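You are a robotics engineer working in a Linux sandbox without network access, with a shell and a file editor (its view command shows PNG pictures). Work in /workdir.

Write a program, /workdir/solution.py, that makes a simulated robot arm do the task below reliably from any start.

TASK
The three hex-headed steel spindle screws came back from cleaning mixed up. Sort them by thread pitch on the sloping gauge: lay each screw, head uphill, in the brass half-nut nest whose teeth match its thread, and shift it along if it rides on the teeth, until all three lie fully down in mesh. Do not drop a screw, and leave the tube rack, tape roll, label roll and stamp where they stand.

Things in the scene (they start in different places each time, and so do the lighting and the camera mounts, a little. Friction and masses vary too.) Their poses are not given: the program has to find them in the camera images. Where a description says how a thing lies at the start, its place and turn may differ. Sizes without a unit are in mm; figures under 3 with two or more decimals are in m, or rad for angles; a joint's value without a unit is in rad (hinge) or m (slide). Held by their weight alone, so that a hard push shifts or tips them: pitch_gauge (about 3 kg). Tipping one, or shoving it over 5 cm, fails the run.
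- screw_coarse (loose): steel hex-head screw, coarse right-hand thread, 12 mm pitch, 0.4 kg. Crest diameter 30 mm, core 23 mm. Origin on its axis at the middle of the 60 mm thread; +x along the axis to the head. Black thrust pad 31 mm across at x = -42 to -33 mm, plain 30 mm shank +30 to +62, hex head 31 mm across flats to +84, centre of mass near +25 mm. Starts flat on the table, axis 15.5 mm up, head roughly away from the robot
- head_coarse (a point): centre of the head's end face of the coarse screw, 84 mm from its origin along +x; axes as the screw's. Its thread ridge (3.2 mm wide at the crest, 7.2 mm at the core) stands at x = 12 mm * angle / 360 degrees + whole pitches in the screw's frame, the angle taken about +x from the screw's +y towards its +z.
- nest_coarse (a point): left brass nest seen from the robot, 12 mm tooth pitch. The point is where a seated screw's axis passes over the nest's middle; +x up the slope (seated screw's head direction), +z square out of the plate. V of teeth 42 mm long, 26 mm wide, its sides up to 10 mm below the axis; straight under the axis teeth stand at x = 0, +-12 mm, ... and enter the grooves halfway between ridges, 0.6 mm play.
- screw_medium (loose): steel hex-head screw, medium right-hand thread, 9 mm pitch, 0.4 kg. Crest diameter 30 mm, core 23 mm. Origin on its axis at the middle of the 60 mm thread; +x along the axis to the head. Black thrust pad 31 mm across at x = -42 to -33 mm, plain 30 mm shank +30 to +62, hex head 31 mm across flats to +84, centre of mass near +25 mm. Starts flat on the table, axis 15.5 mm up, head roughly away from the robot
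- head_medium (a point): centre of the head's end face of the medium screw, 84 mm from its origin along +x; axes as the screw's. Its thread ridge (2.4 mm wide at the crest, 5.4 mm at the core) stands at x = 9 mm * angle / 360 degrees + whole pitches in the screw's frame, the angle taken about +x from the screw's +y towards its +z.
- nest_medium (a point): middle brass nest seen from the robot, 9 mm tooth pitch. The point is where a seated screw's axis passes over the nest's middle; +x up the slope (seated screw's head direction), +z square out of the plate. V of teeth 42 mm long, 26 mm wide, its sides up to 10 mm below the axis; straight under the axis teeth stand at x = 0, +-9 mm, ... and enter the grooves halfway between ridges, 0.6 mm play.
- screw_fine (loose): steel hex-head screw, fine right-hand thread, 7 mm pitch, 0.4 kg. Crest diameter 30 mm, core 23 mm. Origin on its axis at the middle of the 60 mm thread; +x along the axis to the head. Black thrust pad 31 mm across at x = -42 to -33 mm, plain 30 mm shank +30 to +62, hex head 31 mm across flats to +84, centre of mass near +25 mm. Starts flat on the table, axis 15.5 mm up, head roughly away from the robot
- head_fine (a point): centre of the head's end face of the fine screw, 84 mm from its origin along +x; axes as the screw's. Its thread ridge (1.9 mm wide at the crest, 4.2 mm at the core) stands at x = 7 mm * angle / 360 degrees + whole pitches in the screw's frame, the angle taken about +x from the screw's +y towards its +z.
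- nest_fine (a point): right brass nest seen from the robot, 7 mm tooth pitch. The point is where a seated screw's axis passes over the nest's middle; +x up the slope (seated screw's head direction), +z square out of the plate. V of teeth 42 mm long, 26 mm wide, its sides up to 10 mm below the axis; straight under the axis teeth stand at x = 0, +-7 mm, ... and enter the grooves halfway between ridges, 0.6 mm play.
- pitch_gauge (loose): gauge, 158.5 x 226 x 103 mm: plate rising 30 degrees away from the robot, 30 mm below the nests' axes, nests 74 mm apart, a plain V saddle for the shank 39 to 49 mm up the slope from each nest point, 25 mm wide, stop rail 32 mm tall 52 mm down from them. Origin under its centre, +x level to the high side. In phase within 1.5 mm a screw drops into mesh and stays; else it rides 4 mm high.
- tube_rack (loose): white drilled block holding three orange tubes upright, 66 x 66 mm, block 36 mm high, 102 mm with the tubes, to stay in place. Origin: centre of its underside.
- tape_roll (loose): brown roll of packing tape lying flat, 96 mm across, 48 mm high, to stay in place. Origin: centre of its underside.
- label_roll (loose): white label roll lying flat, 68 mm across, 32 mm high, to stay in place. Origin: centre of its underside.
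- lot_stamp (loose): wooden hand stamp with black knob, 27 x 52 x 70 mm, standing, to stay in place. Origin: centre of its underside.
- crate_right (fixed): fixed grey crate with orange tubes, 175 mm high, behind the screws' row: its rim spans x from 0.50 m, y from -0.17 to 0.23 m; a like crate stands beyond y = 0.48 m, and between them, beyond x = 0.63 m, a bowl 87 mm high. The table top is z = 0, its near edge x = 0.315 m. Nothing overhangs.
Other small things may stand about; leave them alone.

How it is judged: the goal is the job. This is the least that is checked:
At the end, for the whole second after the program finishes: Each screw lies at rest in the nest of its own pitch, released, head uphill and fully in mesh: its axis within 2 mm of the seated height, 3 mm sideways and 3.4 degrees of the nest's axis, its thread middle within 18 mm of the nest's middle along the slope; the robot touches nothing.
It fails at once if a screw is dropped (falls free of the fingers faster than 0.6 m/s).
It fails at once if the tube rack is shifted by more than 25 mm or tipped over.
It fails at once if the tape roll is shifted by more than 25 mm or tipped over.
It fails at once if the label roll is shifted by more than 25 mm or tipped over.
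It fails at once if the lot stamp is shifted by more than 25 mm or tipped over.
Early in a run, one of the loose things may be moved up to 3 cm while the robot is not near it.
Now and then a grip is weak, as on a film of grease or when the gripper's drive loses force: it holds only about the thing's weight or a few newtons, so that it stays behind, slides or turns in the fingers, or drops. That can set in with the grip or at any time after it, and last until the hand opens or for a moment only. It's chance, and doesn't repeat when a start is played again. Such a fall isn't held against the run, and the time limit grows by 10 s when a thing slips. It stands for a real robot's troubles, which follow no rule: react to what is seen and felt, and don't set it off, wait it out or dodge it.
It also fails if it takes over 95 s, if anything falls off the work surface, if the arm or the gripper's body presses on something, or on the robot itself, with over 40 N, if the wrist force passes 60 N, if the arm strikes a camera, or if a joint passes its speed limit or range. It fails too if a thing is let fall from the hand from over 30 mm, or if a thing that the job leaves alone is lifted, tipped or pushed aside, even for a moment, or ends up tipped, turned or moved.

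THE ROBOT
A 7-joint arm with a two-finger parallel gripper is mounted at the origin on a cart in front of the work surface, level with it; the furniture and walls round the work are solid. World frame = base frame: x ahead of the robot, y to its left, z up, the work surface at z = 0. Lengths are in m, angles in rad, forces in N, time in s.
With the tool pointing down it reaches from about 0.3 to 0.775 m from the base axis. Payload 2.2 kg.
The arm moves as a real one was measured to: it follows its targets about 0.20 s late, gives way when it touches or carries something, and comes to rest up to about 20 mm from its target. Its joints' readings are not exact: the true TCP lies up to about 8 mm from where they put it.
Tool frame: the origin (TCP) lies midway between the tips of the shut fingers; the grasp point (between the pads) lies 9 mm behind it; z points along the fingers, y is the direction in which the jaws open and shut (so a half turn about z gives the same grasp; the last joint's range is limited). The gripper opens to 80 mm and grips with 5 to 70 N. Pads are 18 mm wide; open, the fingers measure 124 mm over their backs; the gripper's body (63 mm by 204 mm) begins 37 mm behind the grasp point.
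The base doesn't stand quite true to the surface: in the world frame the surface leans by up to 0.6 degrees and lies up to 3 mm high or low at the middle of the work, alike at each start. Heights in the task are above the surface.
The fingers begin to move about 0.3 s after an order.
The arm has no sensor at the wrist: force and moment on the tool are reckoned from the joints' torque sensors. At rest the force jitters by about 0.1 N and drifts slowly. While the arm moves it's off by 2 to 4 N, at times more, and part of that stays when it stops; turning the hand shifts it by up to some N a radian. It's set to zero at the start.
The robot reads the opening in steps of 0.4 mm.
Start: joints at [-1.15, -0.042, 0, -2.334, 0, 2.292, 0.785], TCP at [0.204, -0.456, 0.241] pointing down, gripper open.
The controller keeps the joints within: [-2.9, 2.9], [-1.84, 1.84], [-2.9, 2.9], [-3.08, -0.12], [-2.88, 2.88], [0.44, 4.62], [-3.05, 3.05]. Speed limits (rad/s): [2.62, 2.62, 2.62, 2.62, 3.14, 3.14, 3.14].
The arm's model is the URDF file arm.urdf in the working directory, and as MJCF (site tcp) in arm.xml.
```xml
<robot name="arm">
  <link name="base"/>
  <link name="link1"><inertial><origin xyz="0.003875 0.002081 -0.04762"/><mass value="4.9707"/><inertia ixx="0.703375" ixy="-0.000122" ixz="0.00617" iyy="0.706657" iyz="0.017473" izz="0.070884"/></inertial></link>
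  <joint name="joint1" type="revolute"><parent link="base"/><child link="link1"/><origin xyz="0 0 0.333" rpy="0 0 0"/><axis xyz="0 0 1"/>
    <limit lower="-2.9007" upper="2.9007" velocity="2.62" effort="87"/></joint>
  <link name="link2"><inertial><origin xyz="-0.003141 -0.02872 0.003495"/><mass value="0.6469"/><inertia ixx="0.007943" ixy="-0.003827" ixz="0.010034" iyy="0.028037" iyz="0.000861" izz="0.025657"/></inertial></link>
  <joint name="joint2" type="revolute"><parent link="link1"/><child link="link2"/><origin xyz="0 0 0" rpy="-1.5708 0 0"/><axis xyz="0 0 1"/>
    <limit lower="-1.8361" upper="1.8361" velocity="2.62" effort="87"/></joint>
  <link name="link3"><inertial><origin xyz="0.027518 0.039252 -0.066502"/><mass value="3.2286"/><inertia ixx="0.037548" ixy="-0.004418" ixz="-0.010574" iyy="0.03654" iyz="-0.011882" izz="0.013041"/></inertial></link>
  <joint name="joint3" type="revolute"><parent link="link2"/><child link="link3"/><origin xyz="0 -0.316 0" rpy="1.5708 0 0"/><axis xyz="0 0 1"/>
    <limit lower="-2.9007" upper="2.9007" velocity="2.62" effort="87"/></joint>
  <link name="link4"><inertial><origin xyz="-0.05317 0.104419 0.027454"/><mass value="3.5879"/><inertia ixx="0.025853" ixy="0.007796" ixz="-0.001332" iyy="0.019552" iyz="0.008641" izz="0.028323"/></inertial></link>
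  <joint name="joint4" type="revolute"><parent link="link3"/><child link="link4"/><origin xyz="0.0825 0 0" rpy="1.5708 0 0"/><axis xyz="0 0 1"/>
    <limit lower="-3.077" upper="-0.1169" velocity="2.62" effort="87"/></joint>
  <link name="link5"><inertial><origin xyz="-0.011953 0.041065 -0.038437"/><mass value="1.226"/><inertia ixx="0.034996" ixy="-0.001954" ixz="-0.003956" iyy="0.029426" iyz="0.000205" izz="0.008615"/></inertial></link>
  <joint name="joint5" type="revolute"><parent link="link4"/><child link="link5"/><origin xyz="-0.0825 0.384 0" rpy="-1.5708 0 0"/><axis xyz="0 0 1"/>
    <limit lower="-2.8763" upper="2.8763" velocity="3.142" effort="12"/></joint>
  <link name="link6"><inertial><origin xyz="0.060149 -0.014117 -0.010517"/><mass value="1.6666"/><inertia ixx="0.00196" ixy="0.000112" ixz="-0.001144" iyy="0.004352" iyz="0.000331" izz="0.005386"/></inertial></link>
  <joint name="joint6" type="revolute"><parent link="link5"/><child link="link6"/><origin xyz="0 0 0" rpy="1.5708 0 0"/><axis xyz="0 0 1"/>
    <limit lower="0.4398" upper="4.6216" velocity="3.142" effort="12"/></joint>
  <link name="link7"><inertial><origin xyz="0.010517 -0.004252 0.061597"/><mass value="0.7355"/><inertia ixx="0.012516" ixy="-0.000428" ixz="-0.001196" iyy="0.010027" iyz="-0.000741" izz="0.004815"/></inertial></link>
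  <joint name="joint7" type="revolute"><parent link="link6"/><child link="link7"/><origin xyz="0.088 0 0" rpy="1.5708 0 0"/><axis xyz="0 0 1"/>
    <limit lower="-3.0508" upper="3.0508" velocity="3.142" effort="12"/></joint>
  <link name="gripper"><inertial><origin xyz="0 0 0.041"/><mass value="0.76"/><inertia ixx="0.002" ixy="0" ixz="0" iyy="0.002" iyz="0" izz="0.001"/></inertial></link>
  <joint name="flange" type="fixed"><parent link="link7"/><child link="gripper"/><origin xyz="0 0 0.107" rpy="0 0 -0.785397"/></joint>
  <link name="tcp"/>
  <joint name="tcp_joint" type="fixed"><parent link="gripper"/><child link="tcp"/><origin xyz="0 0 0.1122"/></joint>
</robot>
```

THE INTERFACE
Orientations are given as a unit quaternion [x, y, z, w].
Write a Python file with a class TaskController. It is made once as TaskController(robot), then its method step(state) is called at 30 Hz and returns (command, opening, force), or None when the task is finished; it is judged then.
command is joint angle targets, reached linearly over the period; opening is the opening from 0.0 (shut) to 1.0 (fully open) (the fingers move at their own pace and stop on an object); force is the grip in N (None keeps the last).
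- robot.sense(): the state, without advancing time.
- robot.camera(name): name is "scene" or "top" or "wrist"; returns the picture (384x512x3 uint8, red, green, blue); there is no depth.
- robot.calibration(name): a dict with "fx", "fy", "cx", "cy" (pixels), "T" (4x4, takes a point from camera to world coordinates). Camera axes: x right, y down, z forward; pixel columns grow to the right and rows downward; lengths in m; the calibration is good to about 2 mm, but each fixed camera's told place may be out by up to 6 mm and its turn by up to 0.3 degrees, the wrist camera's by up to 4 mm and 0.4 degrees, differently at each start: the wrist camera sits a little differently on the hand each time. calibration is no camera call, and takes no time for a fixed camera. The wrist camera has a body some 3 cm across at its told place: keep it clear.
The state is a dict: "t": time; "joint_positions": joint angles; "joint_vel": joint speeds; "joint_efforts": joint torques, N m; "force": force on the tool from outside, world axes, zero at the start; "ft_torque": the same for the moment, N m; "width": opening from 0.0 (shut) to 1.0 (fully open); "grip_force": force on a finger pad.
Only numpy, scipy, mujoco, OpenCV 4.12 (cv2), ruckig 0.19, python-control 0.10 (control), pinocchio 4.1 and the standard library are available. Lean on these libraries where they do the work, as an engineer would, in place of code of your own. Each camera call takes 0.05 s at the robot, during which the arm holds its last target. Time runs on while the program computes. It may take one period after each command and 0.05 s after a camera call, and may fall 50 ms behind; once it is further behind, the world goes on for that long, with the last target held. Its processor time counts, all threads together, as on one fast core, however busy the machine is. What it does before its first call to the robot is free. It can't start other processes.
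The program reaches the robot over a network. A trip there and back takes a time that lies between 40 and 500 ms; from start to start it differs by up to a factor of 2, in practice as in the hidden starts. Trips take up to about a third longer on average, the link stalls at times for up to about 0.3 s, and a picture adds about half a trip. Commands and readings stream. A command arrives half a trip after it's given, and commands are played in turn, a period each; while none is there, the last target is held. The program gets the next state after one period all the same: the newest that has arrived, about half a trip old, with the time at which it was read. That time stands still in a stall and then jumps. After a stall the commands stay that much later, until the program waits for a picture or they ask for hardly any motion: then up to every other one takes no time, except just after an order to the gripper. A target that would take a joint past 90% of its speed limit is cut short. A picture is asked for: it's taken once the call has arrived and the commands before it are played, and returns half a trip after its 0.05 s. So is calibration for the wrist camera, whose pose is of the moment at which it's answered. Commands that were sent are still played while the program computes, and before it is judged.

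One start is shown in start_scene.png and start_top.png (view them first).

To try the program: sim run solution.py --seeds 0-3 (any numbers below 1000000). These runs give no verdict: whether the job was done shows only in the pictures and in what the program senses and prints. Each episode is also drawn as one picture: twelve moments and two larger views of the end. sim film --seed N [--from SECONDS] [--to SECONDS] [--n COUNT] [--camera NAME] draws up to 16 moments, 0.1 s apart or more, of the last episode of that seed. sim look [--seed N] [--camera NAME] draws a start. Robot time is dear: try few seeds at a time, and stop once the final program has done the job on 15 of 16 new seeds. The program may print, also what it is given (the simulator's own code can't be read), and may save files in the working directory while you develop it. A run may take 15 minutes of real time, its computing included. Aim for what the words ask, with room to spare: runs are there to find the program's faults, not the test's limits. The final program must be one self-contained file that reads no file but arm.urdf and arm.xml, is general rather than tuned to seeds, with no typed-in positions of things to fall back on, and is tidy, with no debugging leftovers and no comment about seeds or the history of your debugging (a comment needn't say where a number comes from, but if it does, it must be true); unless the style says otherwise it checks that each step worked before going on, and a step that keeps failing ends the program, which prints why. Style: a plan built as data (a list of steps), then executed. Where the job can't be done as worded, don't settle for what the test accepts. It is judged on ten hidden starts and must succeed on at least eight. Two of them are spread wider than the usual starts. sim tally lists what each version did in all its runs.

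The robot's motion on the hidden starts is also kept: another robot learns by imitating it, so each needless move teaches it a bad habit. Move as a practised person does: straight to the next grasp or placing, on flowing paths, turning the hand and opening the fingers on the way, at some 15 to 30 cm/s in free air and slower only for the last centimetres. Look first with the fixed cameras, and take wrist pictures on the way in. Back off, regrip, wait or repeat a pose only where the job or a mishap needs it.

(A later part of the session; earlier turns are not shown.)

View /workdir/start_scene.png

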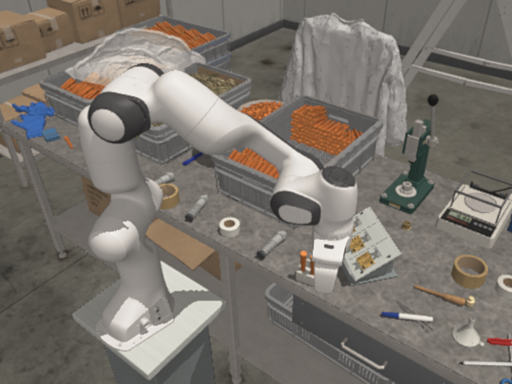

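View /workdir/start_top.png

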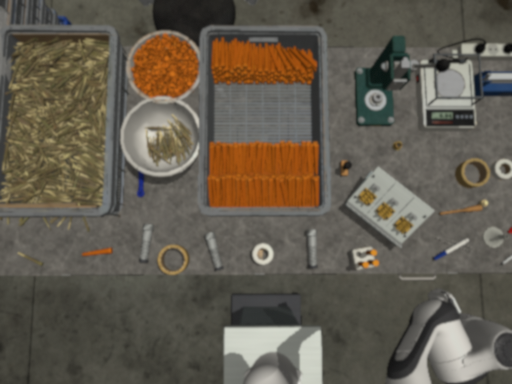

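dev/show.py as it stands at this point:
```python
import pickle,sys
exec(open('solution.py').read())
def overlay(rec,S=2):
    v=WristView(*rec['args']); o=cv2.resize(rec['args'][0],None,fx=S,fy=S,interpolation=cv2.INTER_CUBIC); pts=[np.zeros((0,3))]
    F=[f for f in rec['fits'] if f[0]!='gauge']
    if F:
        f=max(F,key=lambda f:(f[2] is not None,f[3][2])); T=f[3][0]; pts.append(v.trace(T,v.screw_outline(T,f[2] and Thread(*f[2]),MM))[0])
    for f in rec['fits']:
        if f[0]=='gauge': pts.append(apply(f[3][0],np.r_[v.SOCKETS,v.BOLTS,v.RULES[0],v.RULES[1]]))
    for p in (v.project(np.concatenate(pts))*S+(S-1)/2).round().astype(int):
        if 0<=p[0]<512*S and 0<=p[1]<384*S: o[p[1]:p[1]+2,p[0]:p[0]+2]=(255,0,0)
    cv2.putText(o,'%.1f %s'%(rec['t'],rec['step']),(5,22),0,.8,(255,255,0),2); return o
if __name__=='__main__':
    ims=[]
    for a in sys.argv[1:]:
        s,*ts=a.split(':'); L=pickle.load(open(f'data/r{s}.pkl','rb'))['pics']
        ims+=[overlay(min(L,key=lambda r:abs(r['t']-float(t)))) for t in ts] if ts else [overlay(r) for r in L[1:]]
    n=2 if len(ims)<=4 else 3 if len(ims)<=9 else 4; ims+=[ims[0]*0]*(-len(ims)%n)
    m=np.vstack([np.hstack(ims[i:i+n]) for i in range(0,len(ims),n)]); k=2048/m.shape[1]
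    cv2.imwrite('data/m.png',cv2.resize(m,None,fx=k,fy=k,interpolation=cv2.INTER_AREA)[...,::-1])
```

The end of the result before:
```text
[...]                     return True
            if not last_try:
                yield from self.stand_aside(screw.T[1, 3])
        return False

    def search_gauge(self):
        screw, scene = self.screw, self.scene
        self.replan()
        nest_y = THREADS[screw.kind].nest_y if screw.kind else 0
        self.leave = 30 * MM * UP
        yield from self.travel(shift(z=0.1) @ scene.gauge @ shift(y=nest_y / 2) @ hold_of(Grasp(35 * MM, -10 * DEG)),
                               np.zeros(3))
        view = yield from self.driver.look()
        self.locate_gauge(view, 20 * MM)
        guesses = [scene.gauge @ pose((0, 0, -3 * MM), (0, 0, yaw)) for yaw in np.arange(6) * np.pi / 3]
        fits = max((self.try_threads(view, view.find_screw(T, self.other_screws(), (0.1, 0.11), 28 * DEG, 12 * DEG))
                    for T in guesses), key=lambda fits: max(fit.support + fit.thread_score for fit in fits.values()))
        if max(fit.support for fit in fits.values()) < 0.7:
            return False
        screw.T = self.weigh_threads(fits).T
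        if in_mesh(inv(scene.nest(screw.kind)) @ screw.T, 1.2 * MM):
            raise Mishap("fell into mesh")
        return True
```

```bash
cd /workdir && cat data/r0.txt; echo; cat data/r1.txt; python3 dev/show.py 1:10.7 0:4.1:5.8:19.7
```

View /workdir/data/m.png

```text
  0.0 survey w 79.8 F 0 
  0.2 approach w 79.8 F 0 
  3.9 identify w 50.1 F 0 
     find d [16.2 -3.8  1.1  0.  -0.3  4.5] cpu 0.04
     fit_thread 12 sup 0.73 thr 0.83 roll 30 cpu 0.01
     fit_thread 9 sup 0.59 thr 0.41 roll -112 cpu 0.01
     fit_thread 7 sup 0.58 thr 0.43 roll 152 cpu 0.01
  4.1 make_room w 50.1 F 0 
  4.1 grasp w 50.1 F 0 ((27, 0, 0, 0), 'coarse', array([418. , 129.5]))
     fit_thread 12 sup 0.67 thr 0.84 roll -62 cpu 0.01
     fit_thread 12 sup 0.55 thr 0.57 roll 121 cpu 0.01
     fit_held 12 sup 0.67 thr 0.84 d [ 5.4 -0.7 -2.9 91.7 -0.7  1.9] cpu 0.10
  5.8 carry w 28.9 F 63 
!! 7.1 s, step carry: screw left behind
  7.1 let_go w 0.4 F 0 
  7.1 approach w 0.4 F 0 
  7.9 identify w 40.1 F 0 
     find d [-12.8  -0.2  -1.1   0.    0.6  -0.4] cpu 0.03
     fit_thread 12 sup 0.96 thr 0.82 roll -4 cpu 0.02
     fit_thread 9 sup 0.72 thr 0.26 roll -160 cpu 0.02
     fit_thread 7 sup 0.72 thr 0.27 roll -163 cpu 0.01
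  8.1 make_room w 49.7 F 0 
  8.1 grasp w 49.7 F 0 ((27, 0, 0, 0), 'coarse', array([400.1, 129.5]))
     fit_held 12 sup 0.83 thr 0.86 d [ 1.5  0.4 -0.4 -0.5  0.1  0.2] cpu 0.01
  9.7 carry w 28.5 F 68 
 12.9 seat w 28.5 F 68 
     fit_held 12 sup 0.89 thr 0.73 d [ 0.1 -0.4 -0.   0.3 -0.2  0.3] cpu 0.01
     gauge bolts 4 d [ 4.8 -2.2  0.2  0.3 -0.7  0.7] cpu 0.02
     LIE felt coarse True [-3.   0.  -0.8] ang [0.1 0. ] phase err -0.2
     fit_held 12 sup 0.96 thr 0.87 d [-0.1  0.2  0.3  2.1  0.  -0.1] cpu 0.01
     gauge bolts 4 d [-0.8  0.4  0.2  0.   0.   0. ] cpu 0.00
     LIE seen coarse True [-2.1 -0.2 -1.3] ang [0.2 0.1] phase err 0.7
 14.5 release w 28.5 F 68 
     LIE felt coarse True [-2.2 -0.4 -1.5] ang [0.2 0.1] phase err 0.6
     fit_held 12 sup 0.88 thr 0.78 d [ 1.4  0.7  0.   0.1 -0.5  0.4] cpu 0.01
     gauge bolts 4 d [ 0.1  0.1 -0.  -0.  -0.   0. ] cpu 0.01
     LIE seen coarse True [-3.4  0.4 -1.5] ang [-0.3  0.5] phase err -0.5
 15.2 approach w 49.7 F 0 
 19.5 identify w 50.1 F 0 
     find d [ 6.7 -5.   3.9  0.  -0.6  0.2] cpu 0.02
     fit_thread 9 sup 0.89 thr 0.84 roll 87 cpu 0.01
     fit_thread 7 sup 0.74 thr 0.34 roll -155 cpu 0.01
 19.7 make_room w 50.1 F 0 
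 19.7 grasp w 50.1 F 0 ((27, 0, 0, 0), 'medium', array([418.9, 455.5]))
     fit_thread 9 sup 0.73 thr 0.76 roll 12 cpu 0.01
     fit_thread 9 sup 0.73 thr 0.76 roll 12 cpu 0.01
     fit_held 9 sup 0.73 thr 0.76 d [ 3.7 -1.1 -3.  75.1 -2.4  3.6] cpu 0.09
 21.4 carry w 28.5 F 68 
 25.7 seat w 28.5 F 68 
     fit_held 9 sup 0.84 thr 0.82 d [ 1.3  0.1  1.3  4.9  2.6 -0.8] cpu 0.01
     gauge bolts 6 d [-0.2 -0.9 -0.9 -0.1 -0.   0.2] cpu 0.03
     LIE felt medium True [-2.4  0.8 -0.2] ang [-0.  0.] phase err -0.3
     fit_held 9 sup 0.87 thr 0.87 d [-0.  -0.2  0.3  5.1  0.1  0.2] cpu 0.01
     gauge bolts 6 d [-0.9  1.   0.5 -0.1 -0.  -0. ] cpu 0.01
     LIE seen medium True [-1.7 -0.1 -1.1] ang [-0.1 -0.1] phase err 0.5
 27.4 release w 28.5 F 68 
     LIE felt medium True [-1.7 -0.  -1.2] ang [-0.2 -0.1] phase err 0.5
     fit_held 9 sup 0.93 thr 0.88 d [ 1.3  0.1 -0.   2.4 -0.2  0.1] cpu 0.01
     gauge bolts 6 d [ 0.1  0.1  0.1 -0.1  0.  -0.1] cpu 0.01
     LIE seen medium True [-2.9  0.1 -1.4] ang [-0.1  0.2] phase err -0.7
 28.2 approach w 49.7 F 0 
 30.1 identify w 50.1 F 0 
     find d [ 7.1 -1.2 -4.3  0.  -0.8  0.7] cpu 0.03
     fit_thread 7 sup 0.98 thr 0.76 roll -63 cpu 0.01
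 30.4 make_room w 50.1 F 0 
     reloc ((-35, 22, 0, 0), array([ 390., -163.]), -17, 0.012) cpu 0.25
 34.2 let_go w 28.9 F 68 
!! 34.7 s, step make_room: screw moved
 34.7 approach w 42.0 F 1 
 36.4 identify w 50.1 F 0 
     find d [-2.3 -6.8  1.9 -0.  -0.7 -0.3] cpu 0.02
     fit_thread 7 sup 0.97 thr 0.87 roll -6 cpu 0.01
 36.6 make_room w 50.1 F 0 
 36.6 grasp w 50.1 F 0 ((27, 0, 0, 0), 'fine', array([ 385.8, -169. ]))
!! 37.7 s, step grasp: hand blocked
 37.7 back_off w 50.1 F 0 
 38.3 approach w 50.1 F 0 
 38.9 identify w 50.1 F 0 
     find d [ 3.4  5.2 -1.1 -0.  -0.4 -0.2] cpu 0.02
     fit_thread 7 sup 1.00 thr 0.88 roll -4 cpu 0.01
 39.1 make_room w 50.1 F 0 
 39.1 grasp w 50.1 F 0 ((39, 0, 0, 0), 'fine', array([ 390.6, -165.1]))
     fit_held 7 sup 0.95 thr 0.91 d [ 1.6  0.5 -1.3 -0.5  0.3  0.4] cpu 0.03
 40.9 carry w 28.9 F 68 
 43.4 seat w 28.9 F 68 
     fit_held 7 sup 0.93 thr 0.84 d [ 0.  -0.1  0.  -0.1 -0.3  0.1] cpu 0.02
     gauge bolts 5 d [ 0.1 -1.1 -0.7 -0.1  0.   0. ] cpu 0.02
     LIE felt fine True [-1.9  0.2 -0.7] ang [0. 0.] phase err -0.0
     fit_held 7 sup 0.91 thr 0.87 d [-0.   0.  -0.   0.3 -0.1 -0. ] cpu 0.01
     gauge bolts 5 d [-0.7  0.5  0.1  0.   0.   0. ] cpu 0.01
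     LIE seen fine True [-1.4 -0.1 -1.1] ang [0.  0.2] phase err 0.4
 45.1 release w 28.9 F 68 
     LIE felt fine True [-1.3 -0.1 -1.1] ang [0.  0.2] phase err 0.5
     fit_held 7 sup 0.92 thr 0.87 d [ 1.1  0.   0.2  1.6 -0.1  0.2] cpu 0.03
     gauge bolts 5 d [ 0.  -0.   0.1 -0.1  0.  -0. ] cpu 0.01
     LIE seen fine True [-2.3  0.2 -1.7] ang [-0.1  0.4] phase err -0.5
 45.8 withdraw w 49.7 F 0 
!! All three screws lie in mesh.

  0.0 survey w 79.8 F 0 
  0.2 approach w 79.8 F 0 
  4.2 identify w 50.1 F 0 
     find d [  9.  -10.3   0.7   0.   -0.9   0.1] cpu 0.04
     fit_thread 12 sup 0.72 thr 0.30 roll -141 cpu 0.01
     fit_thread 9 sup 0.74 thr 0.37 roll 77 cpu 0.01
     fit_thread 7 sup 0.90 thr 0.71 roll -46 cpu 0.00
  4.4 make_room w 50.1 F 0 
  4.4 grasp w 50.1 F 0 ((27, 10, 6, 0), 'fine', array([403.2, 196.6]))
     fit_held 7 sup 0.81 thr 0.81 d [ 1.5  0.2 -2.5 -0.8 -0.9  1.9] cpu 0.02
  6.3 carry w 28.5 F 68 
 10.5 seat w 28.5 F 68 
     fit_held 7 sup 0.91 thr 0.81 d [ 0.1 -0.2 -0.7 -0.7 -0.5  0.1] cpu 0.01
     gauge bolts 2 d [  9.2 -11.2  -4.5  -0.3  -0.2   0.9] cpu 0.02
!! 10.7 s, step seat: gauge not seen
 10.7 find_gauge w 28.5 F 68 
 13.2 carry w 28.5 F 68 
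 15.9 seat w 28.5 F 68 
     fit_held 7 sup 0.89 thr 0.82 d [-0.   0.   0.  -0.5 -0.   0.1] cpu 0.01
     gauge bolts 2 d [  9.2 -11.4  -4.6  -0.2  -0.3   0.9] cpu 0.02
!! 16.1 s, step seat: gauge not seen
 16.1 find_gauge w 28.5 F 68 
 18.7 carry w 28.5 F 68 
 21.4 seat w 28.5 F 68 
     fit_held 7 sup 0.90 thr 0.83 d [-0.   0.1  0.  -0.8 -0.   0.1] cpu 0.01
     gauge bolts 2 d [  9.2 -11.4  -4.7  -0.2  -0.3   0.9] cpu 0.02
!! 21.6 s, step seat: gauge not seen
 21.6 find_gauge w 28.5 F 68 
 24.1 carry w 28.5 F 68 
 26.9 seat w 28.5 F 68 
     fit_held 7 sup 0.91 thr 0.84 d [-0.   0.1  0.  -1.2 -0.   0.1] cpu 0.01
     gauge bolts 2 d [  9.1 -11.4  -4.6  -0.3  -0.2   0.9] cpu 0.02
!! 27.1 s, step seat: gauge not seen
!! Giving up at step seat: gauge not seen.
```

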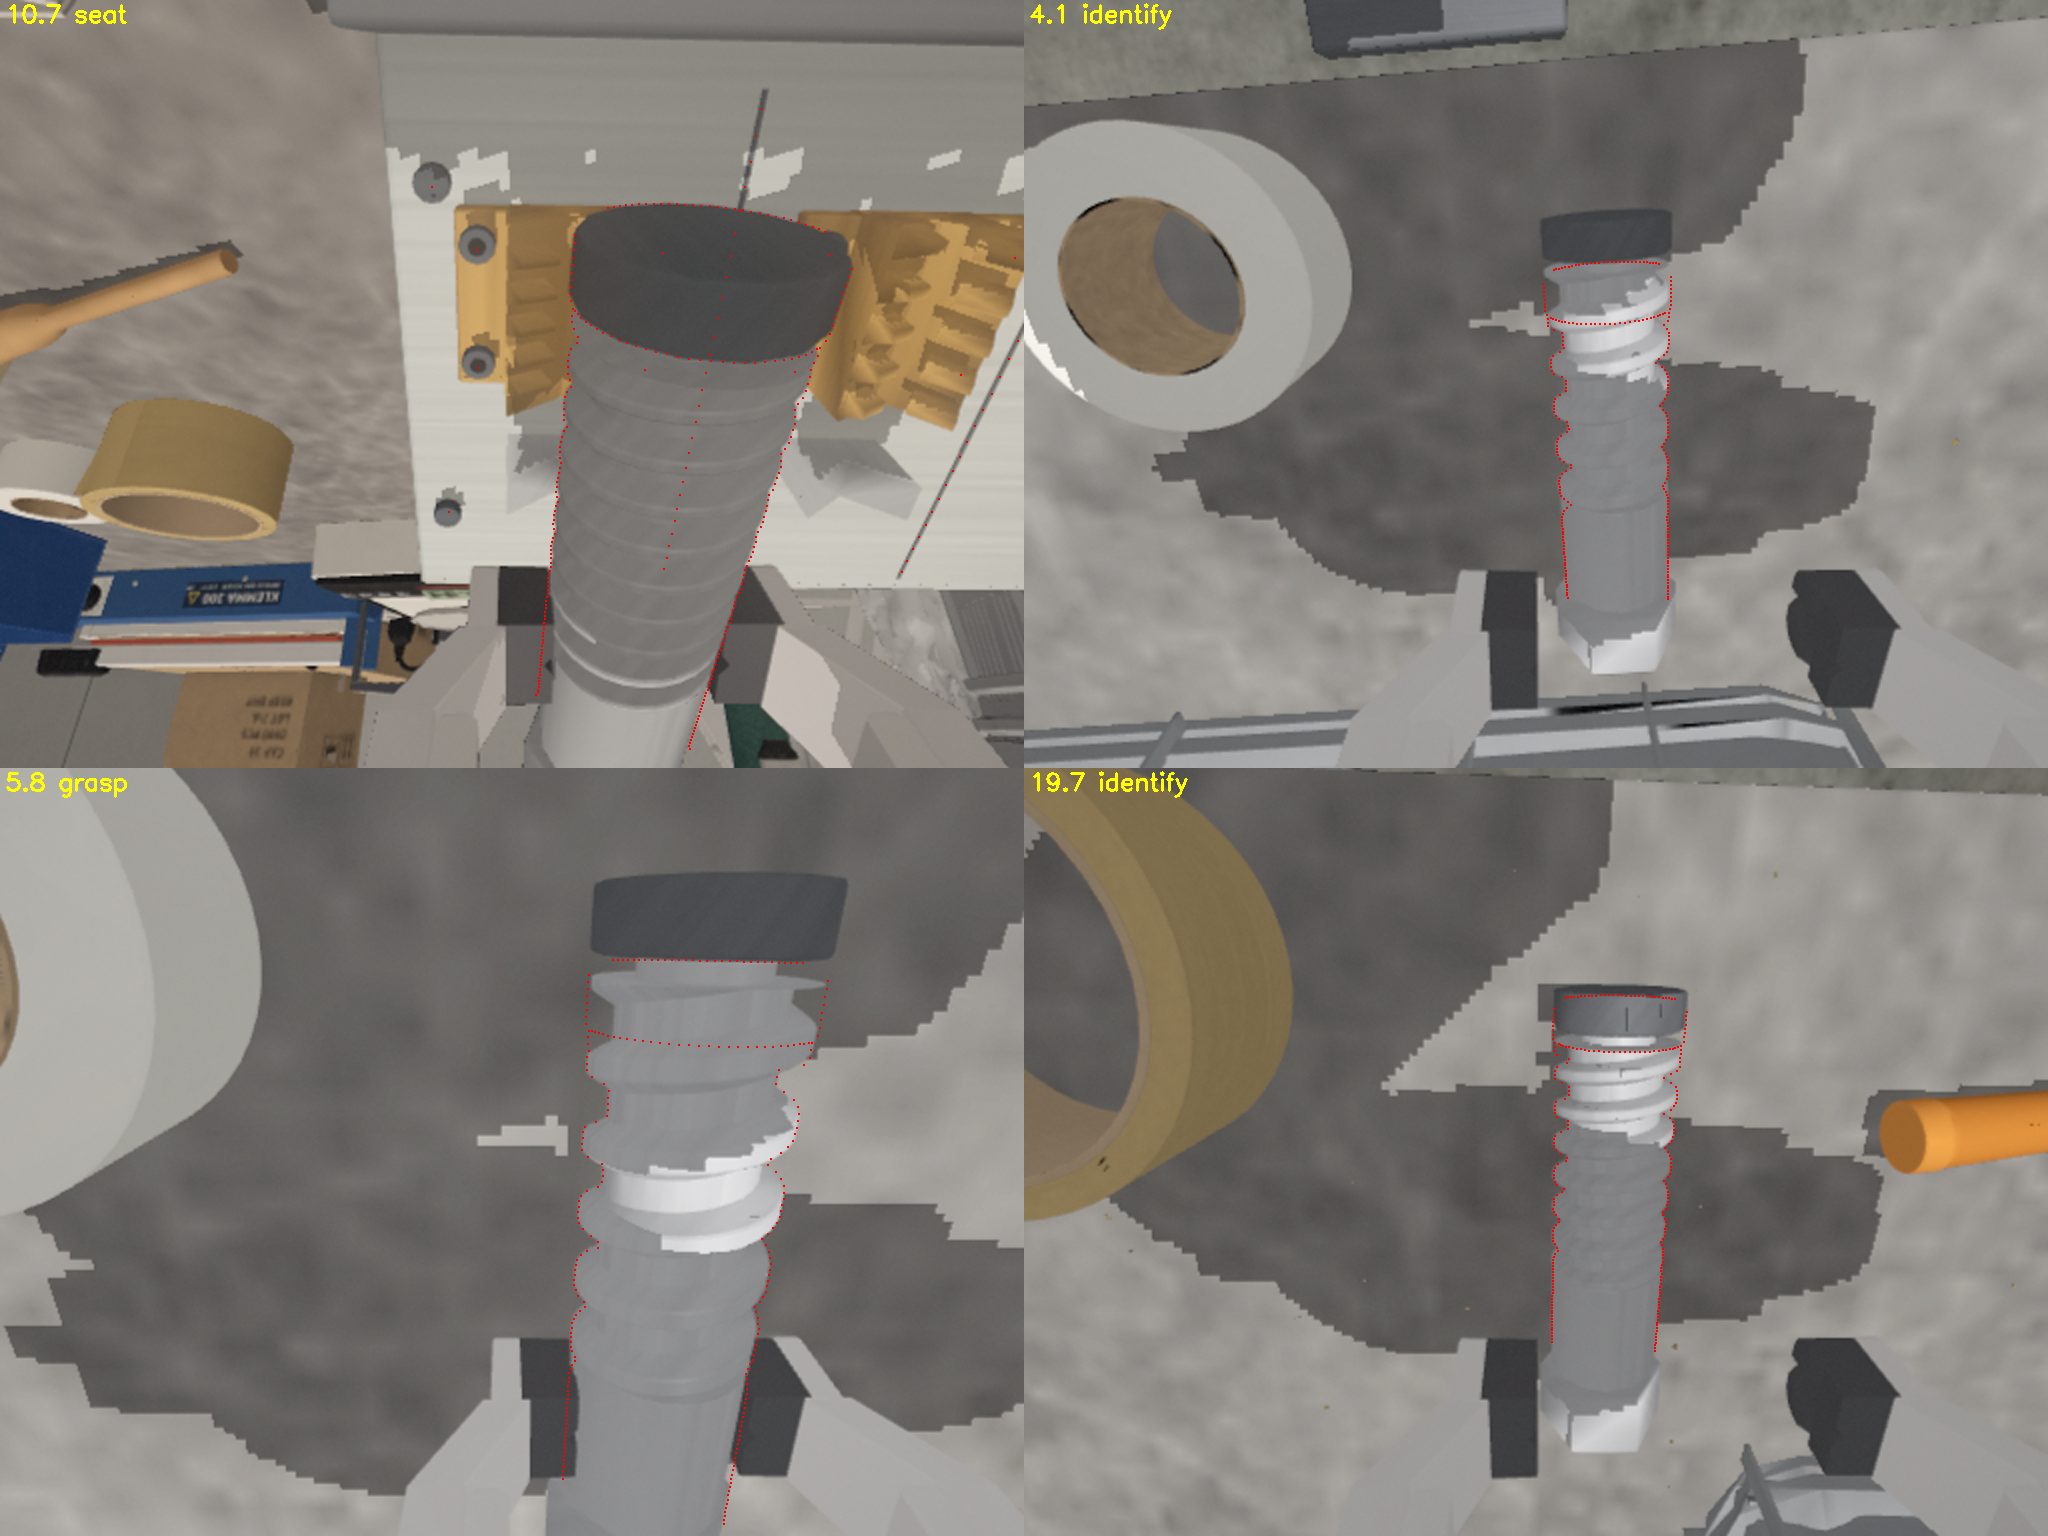

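```bash
cd /workdir && cp data/r0.pkl data/old_r0.pkl && cp data/r1.pkl data/old_r1.pkl && cat > dev/t_g.py <<'E'
import pickle,sys
exec(open('solution.py').read()); np.set_printoptions(precision=1,suppress=True,linewidth=200)
ims=[]
for s,t in (('r1',10.7),('r0',13),('r0',25.8),('r0',43.5)):
    rec=min(pickle.load(open(f'data/{s}.pkl','rb'))['pics'],key=lambda r:abs(r['t']-t))
    v=WristView(*rec['args']); T=[f for f in rec['fits'] if f[0]=='gauge'][0][3][0]
    S=4; o=cv2.resize(rec['args'][0],None,fx=S,fy=S,interpolation=cv2.INTER_CUBIC)
    pts=[v.SOCKETS,v.BOLTS,*v.RULES]+[np.linspace((-21,y-25,-30),(-21,y+25,-30),26)*MM for y in(-74,0,74)]+[np.linspace((-21,y+e,z),(21,y+e,z),22)*MM for y in(-74,0,74) for e in(-25,25) for z in(-25,)]
    for p in (v.project(apply(T,np.concatenate(pts)))*S+(S-1)/2).round().astype(int):
        if 1<=p[0]<512*S and 1<=p[1]<384*S: o[p[1]-1:p[1]+2,p[0]-1:p[0]+2]=(255,0,0)
    ims.append(o[150:850])
cv2.imwrite('data/m.png',np.vstack(ims)[...,::-1])
E
python3 dev/t_g.py
```

View /workdir/data/m.png

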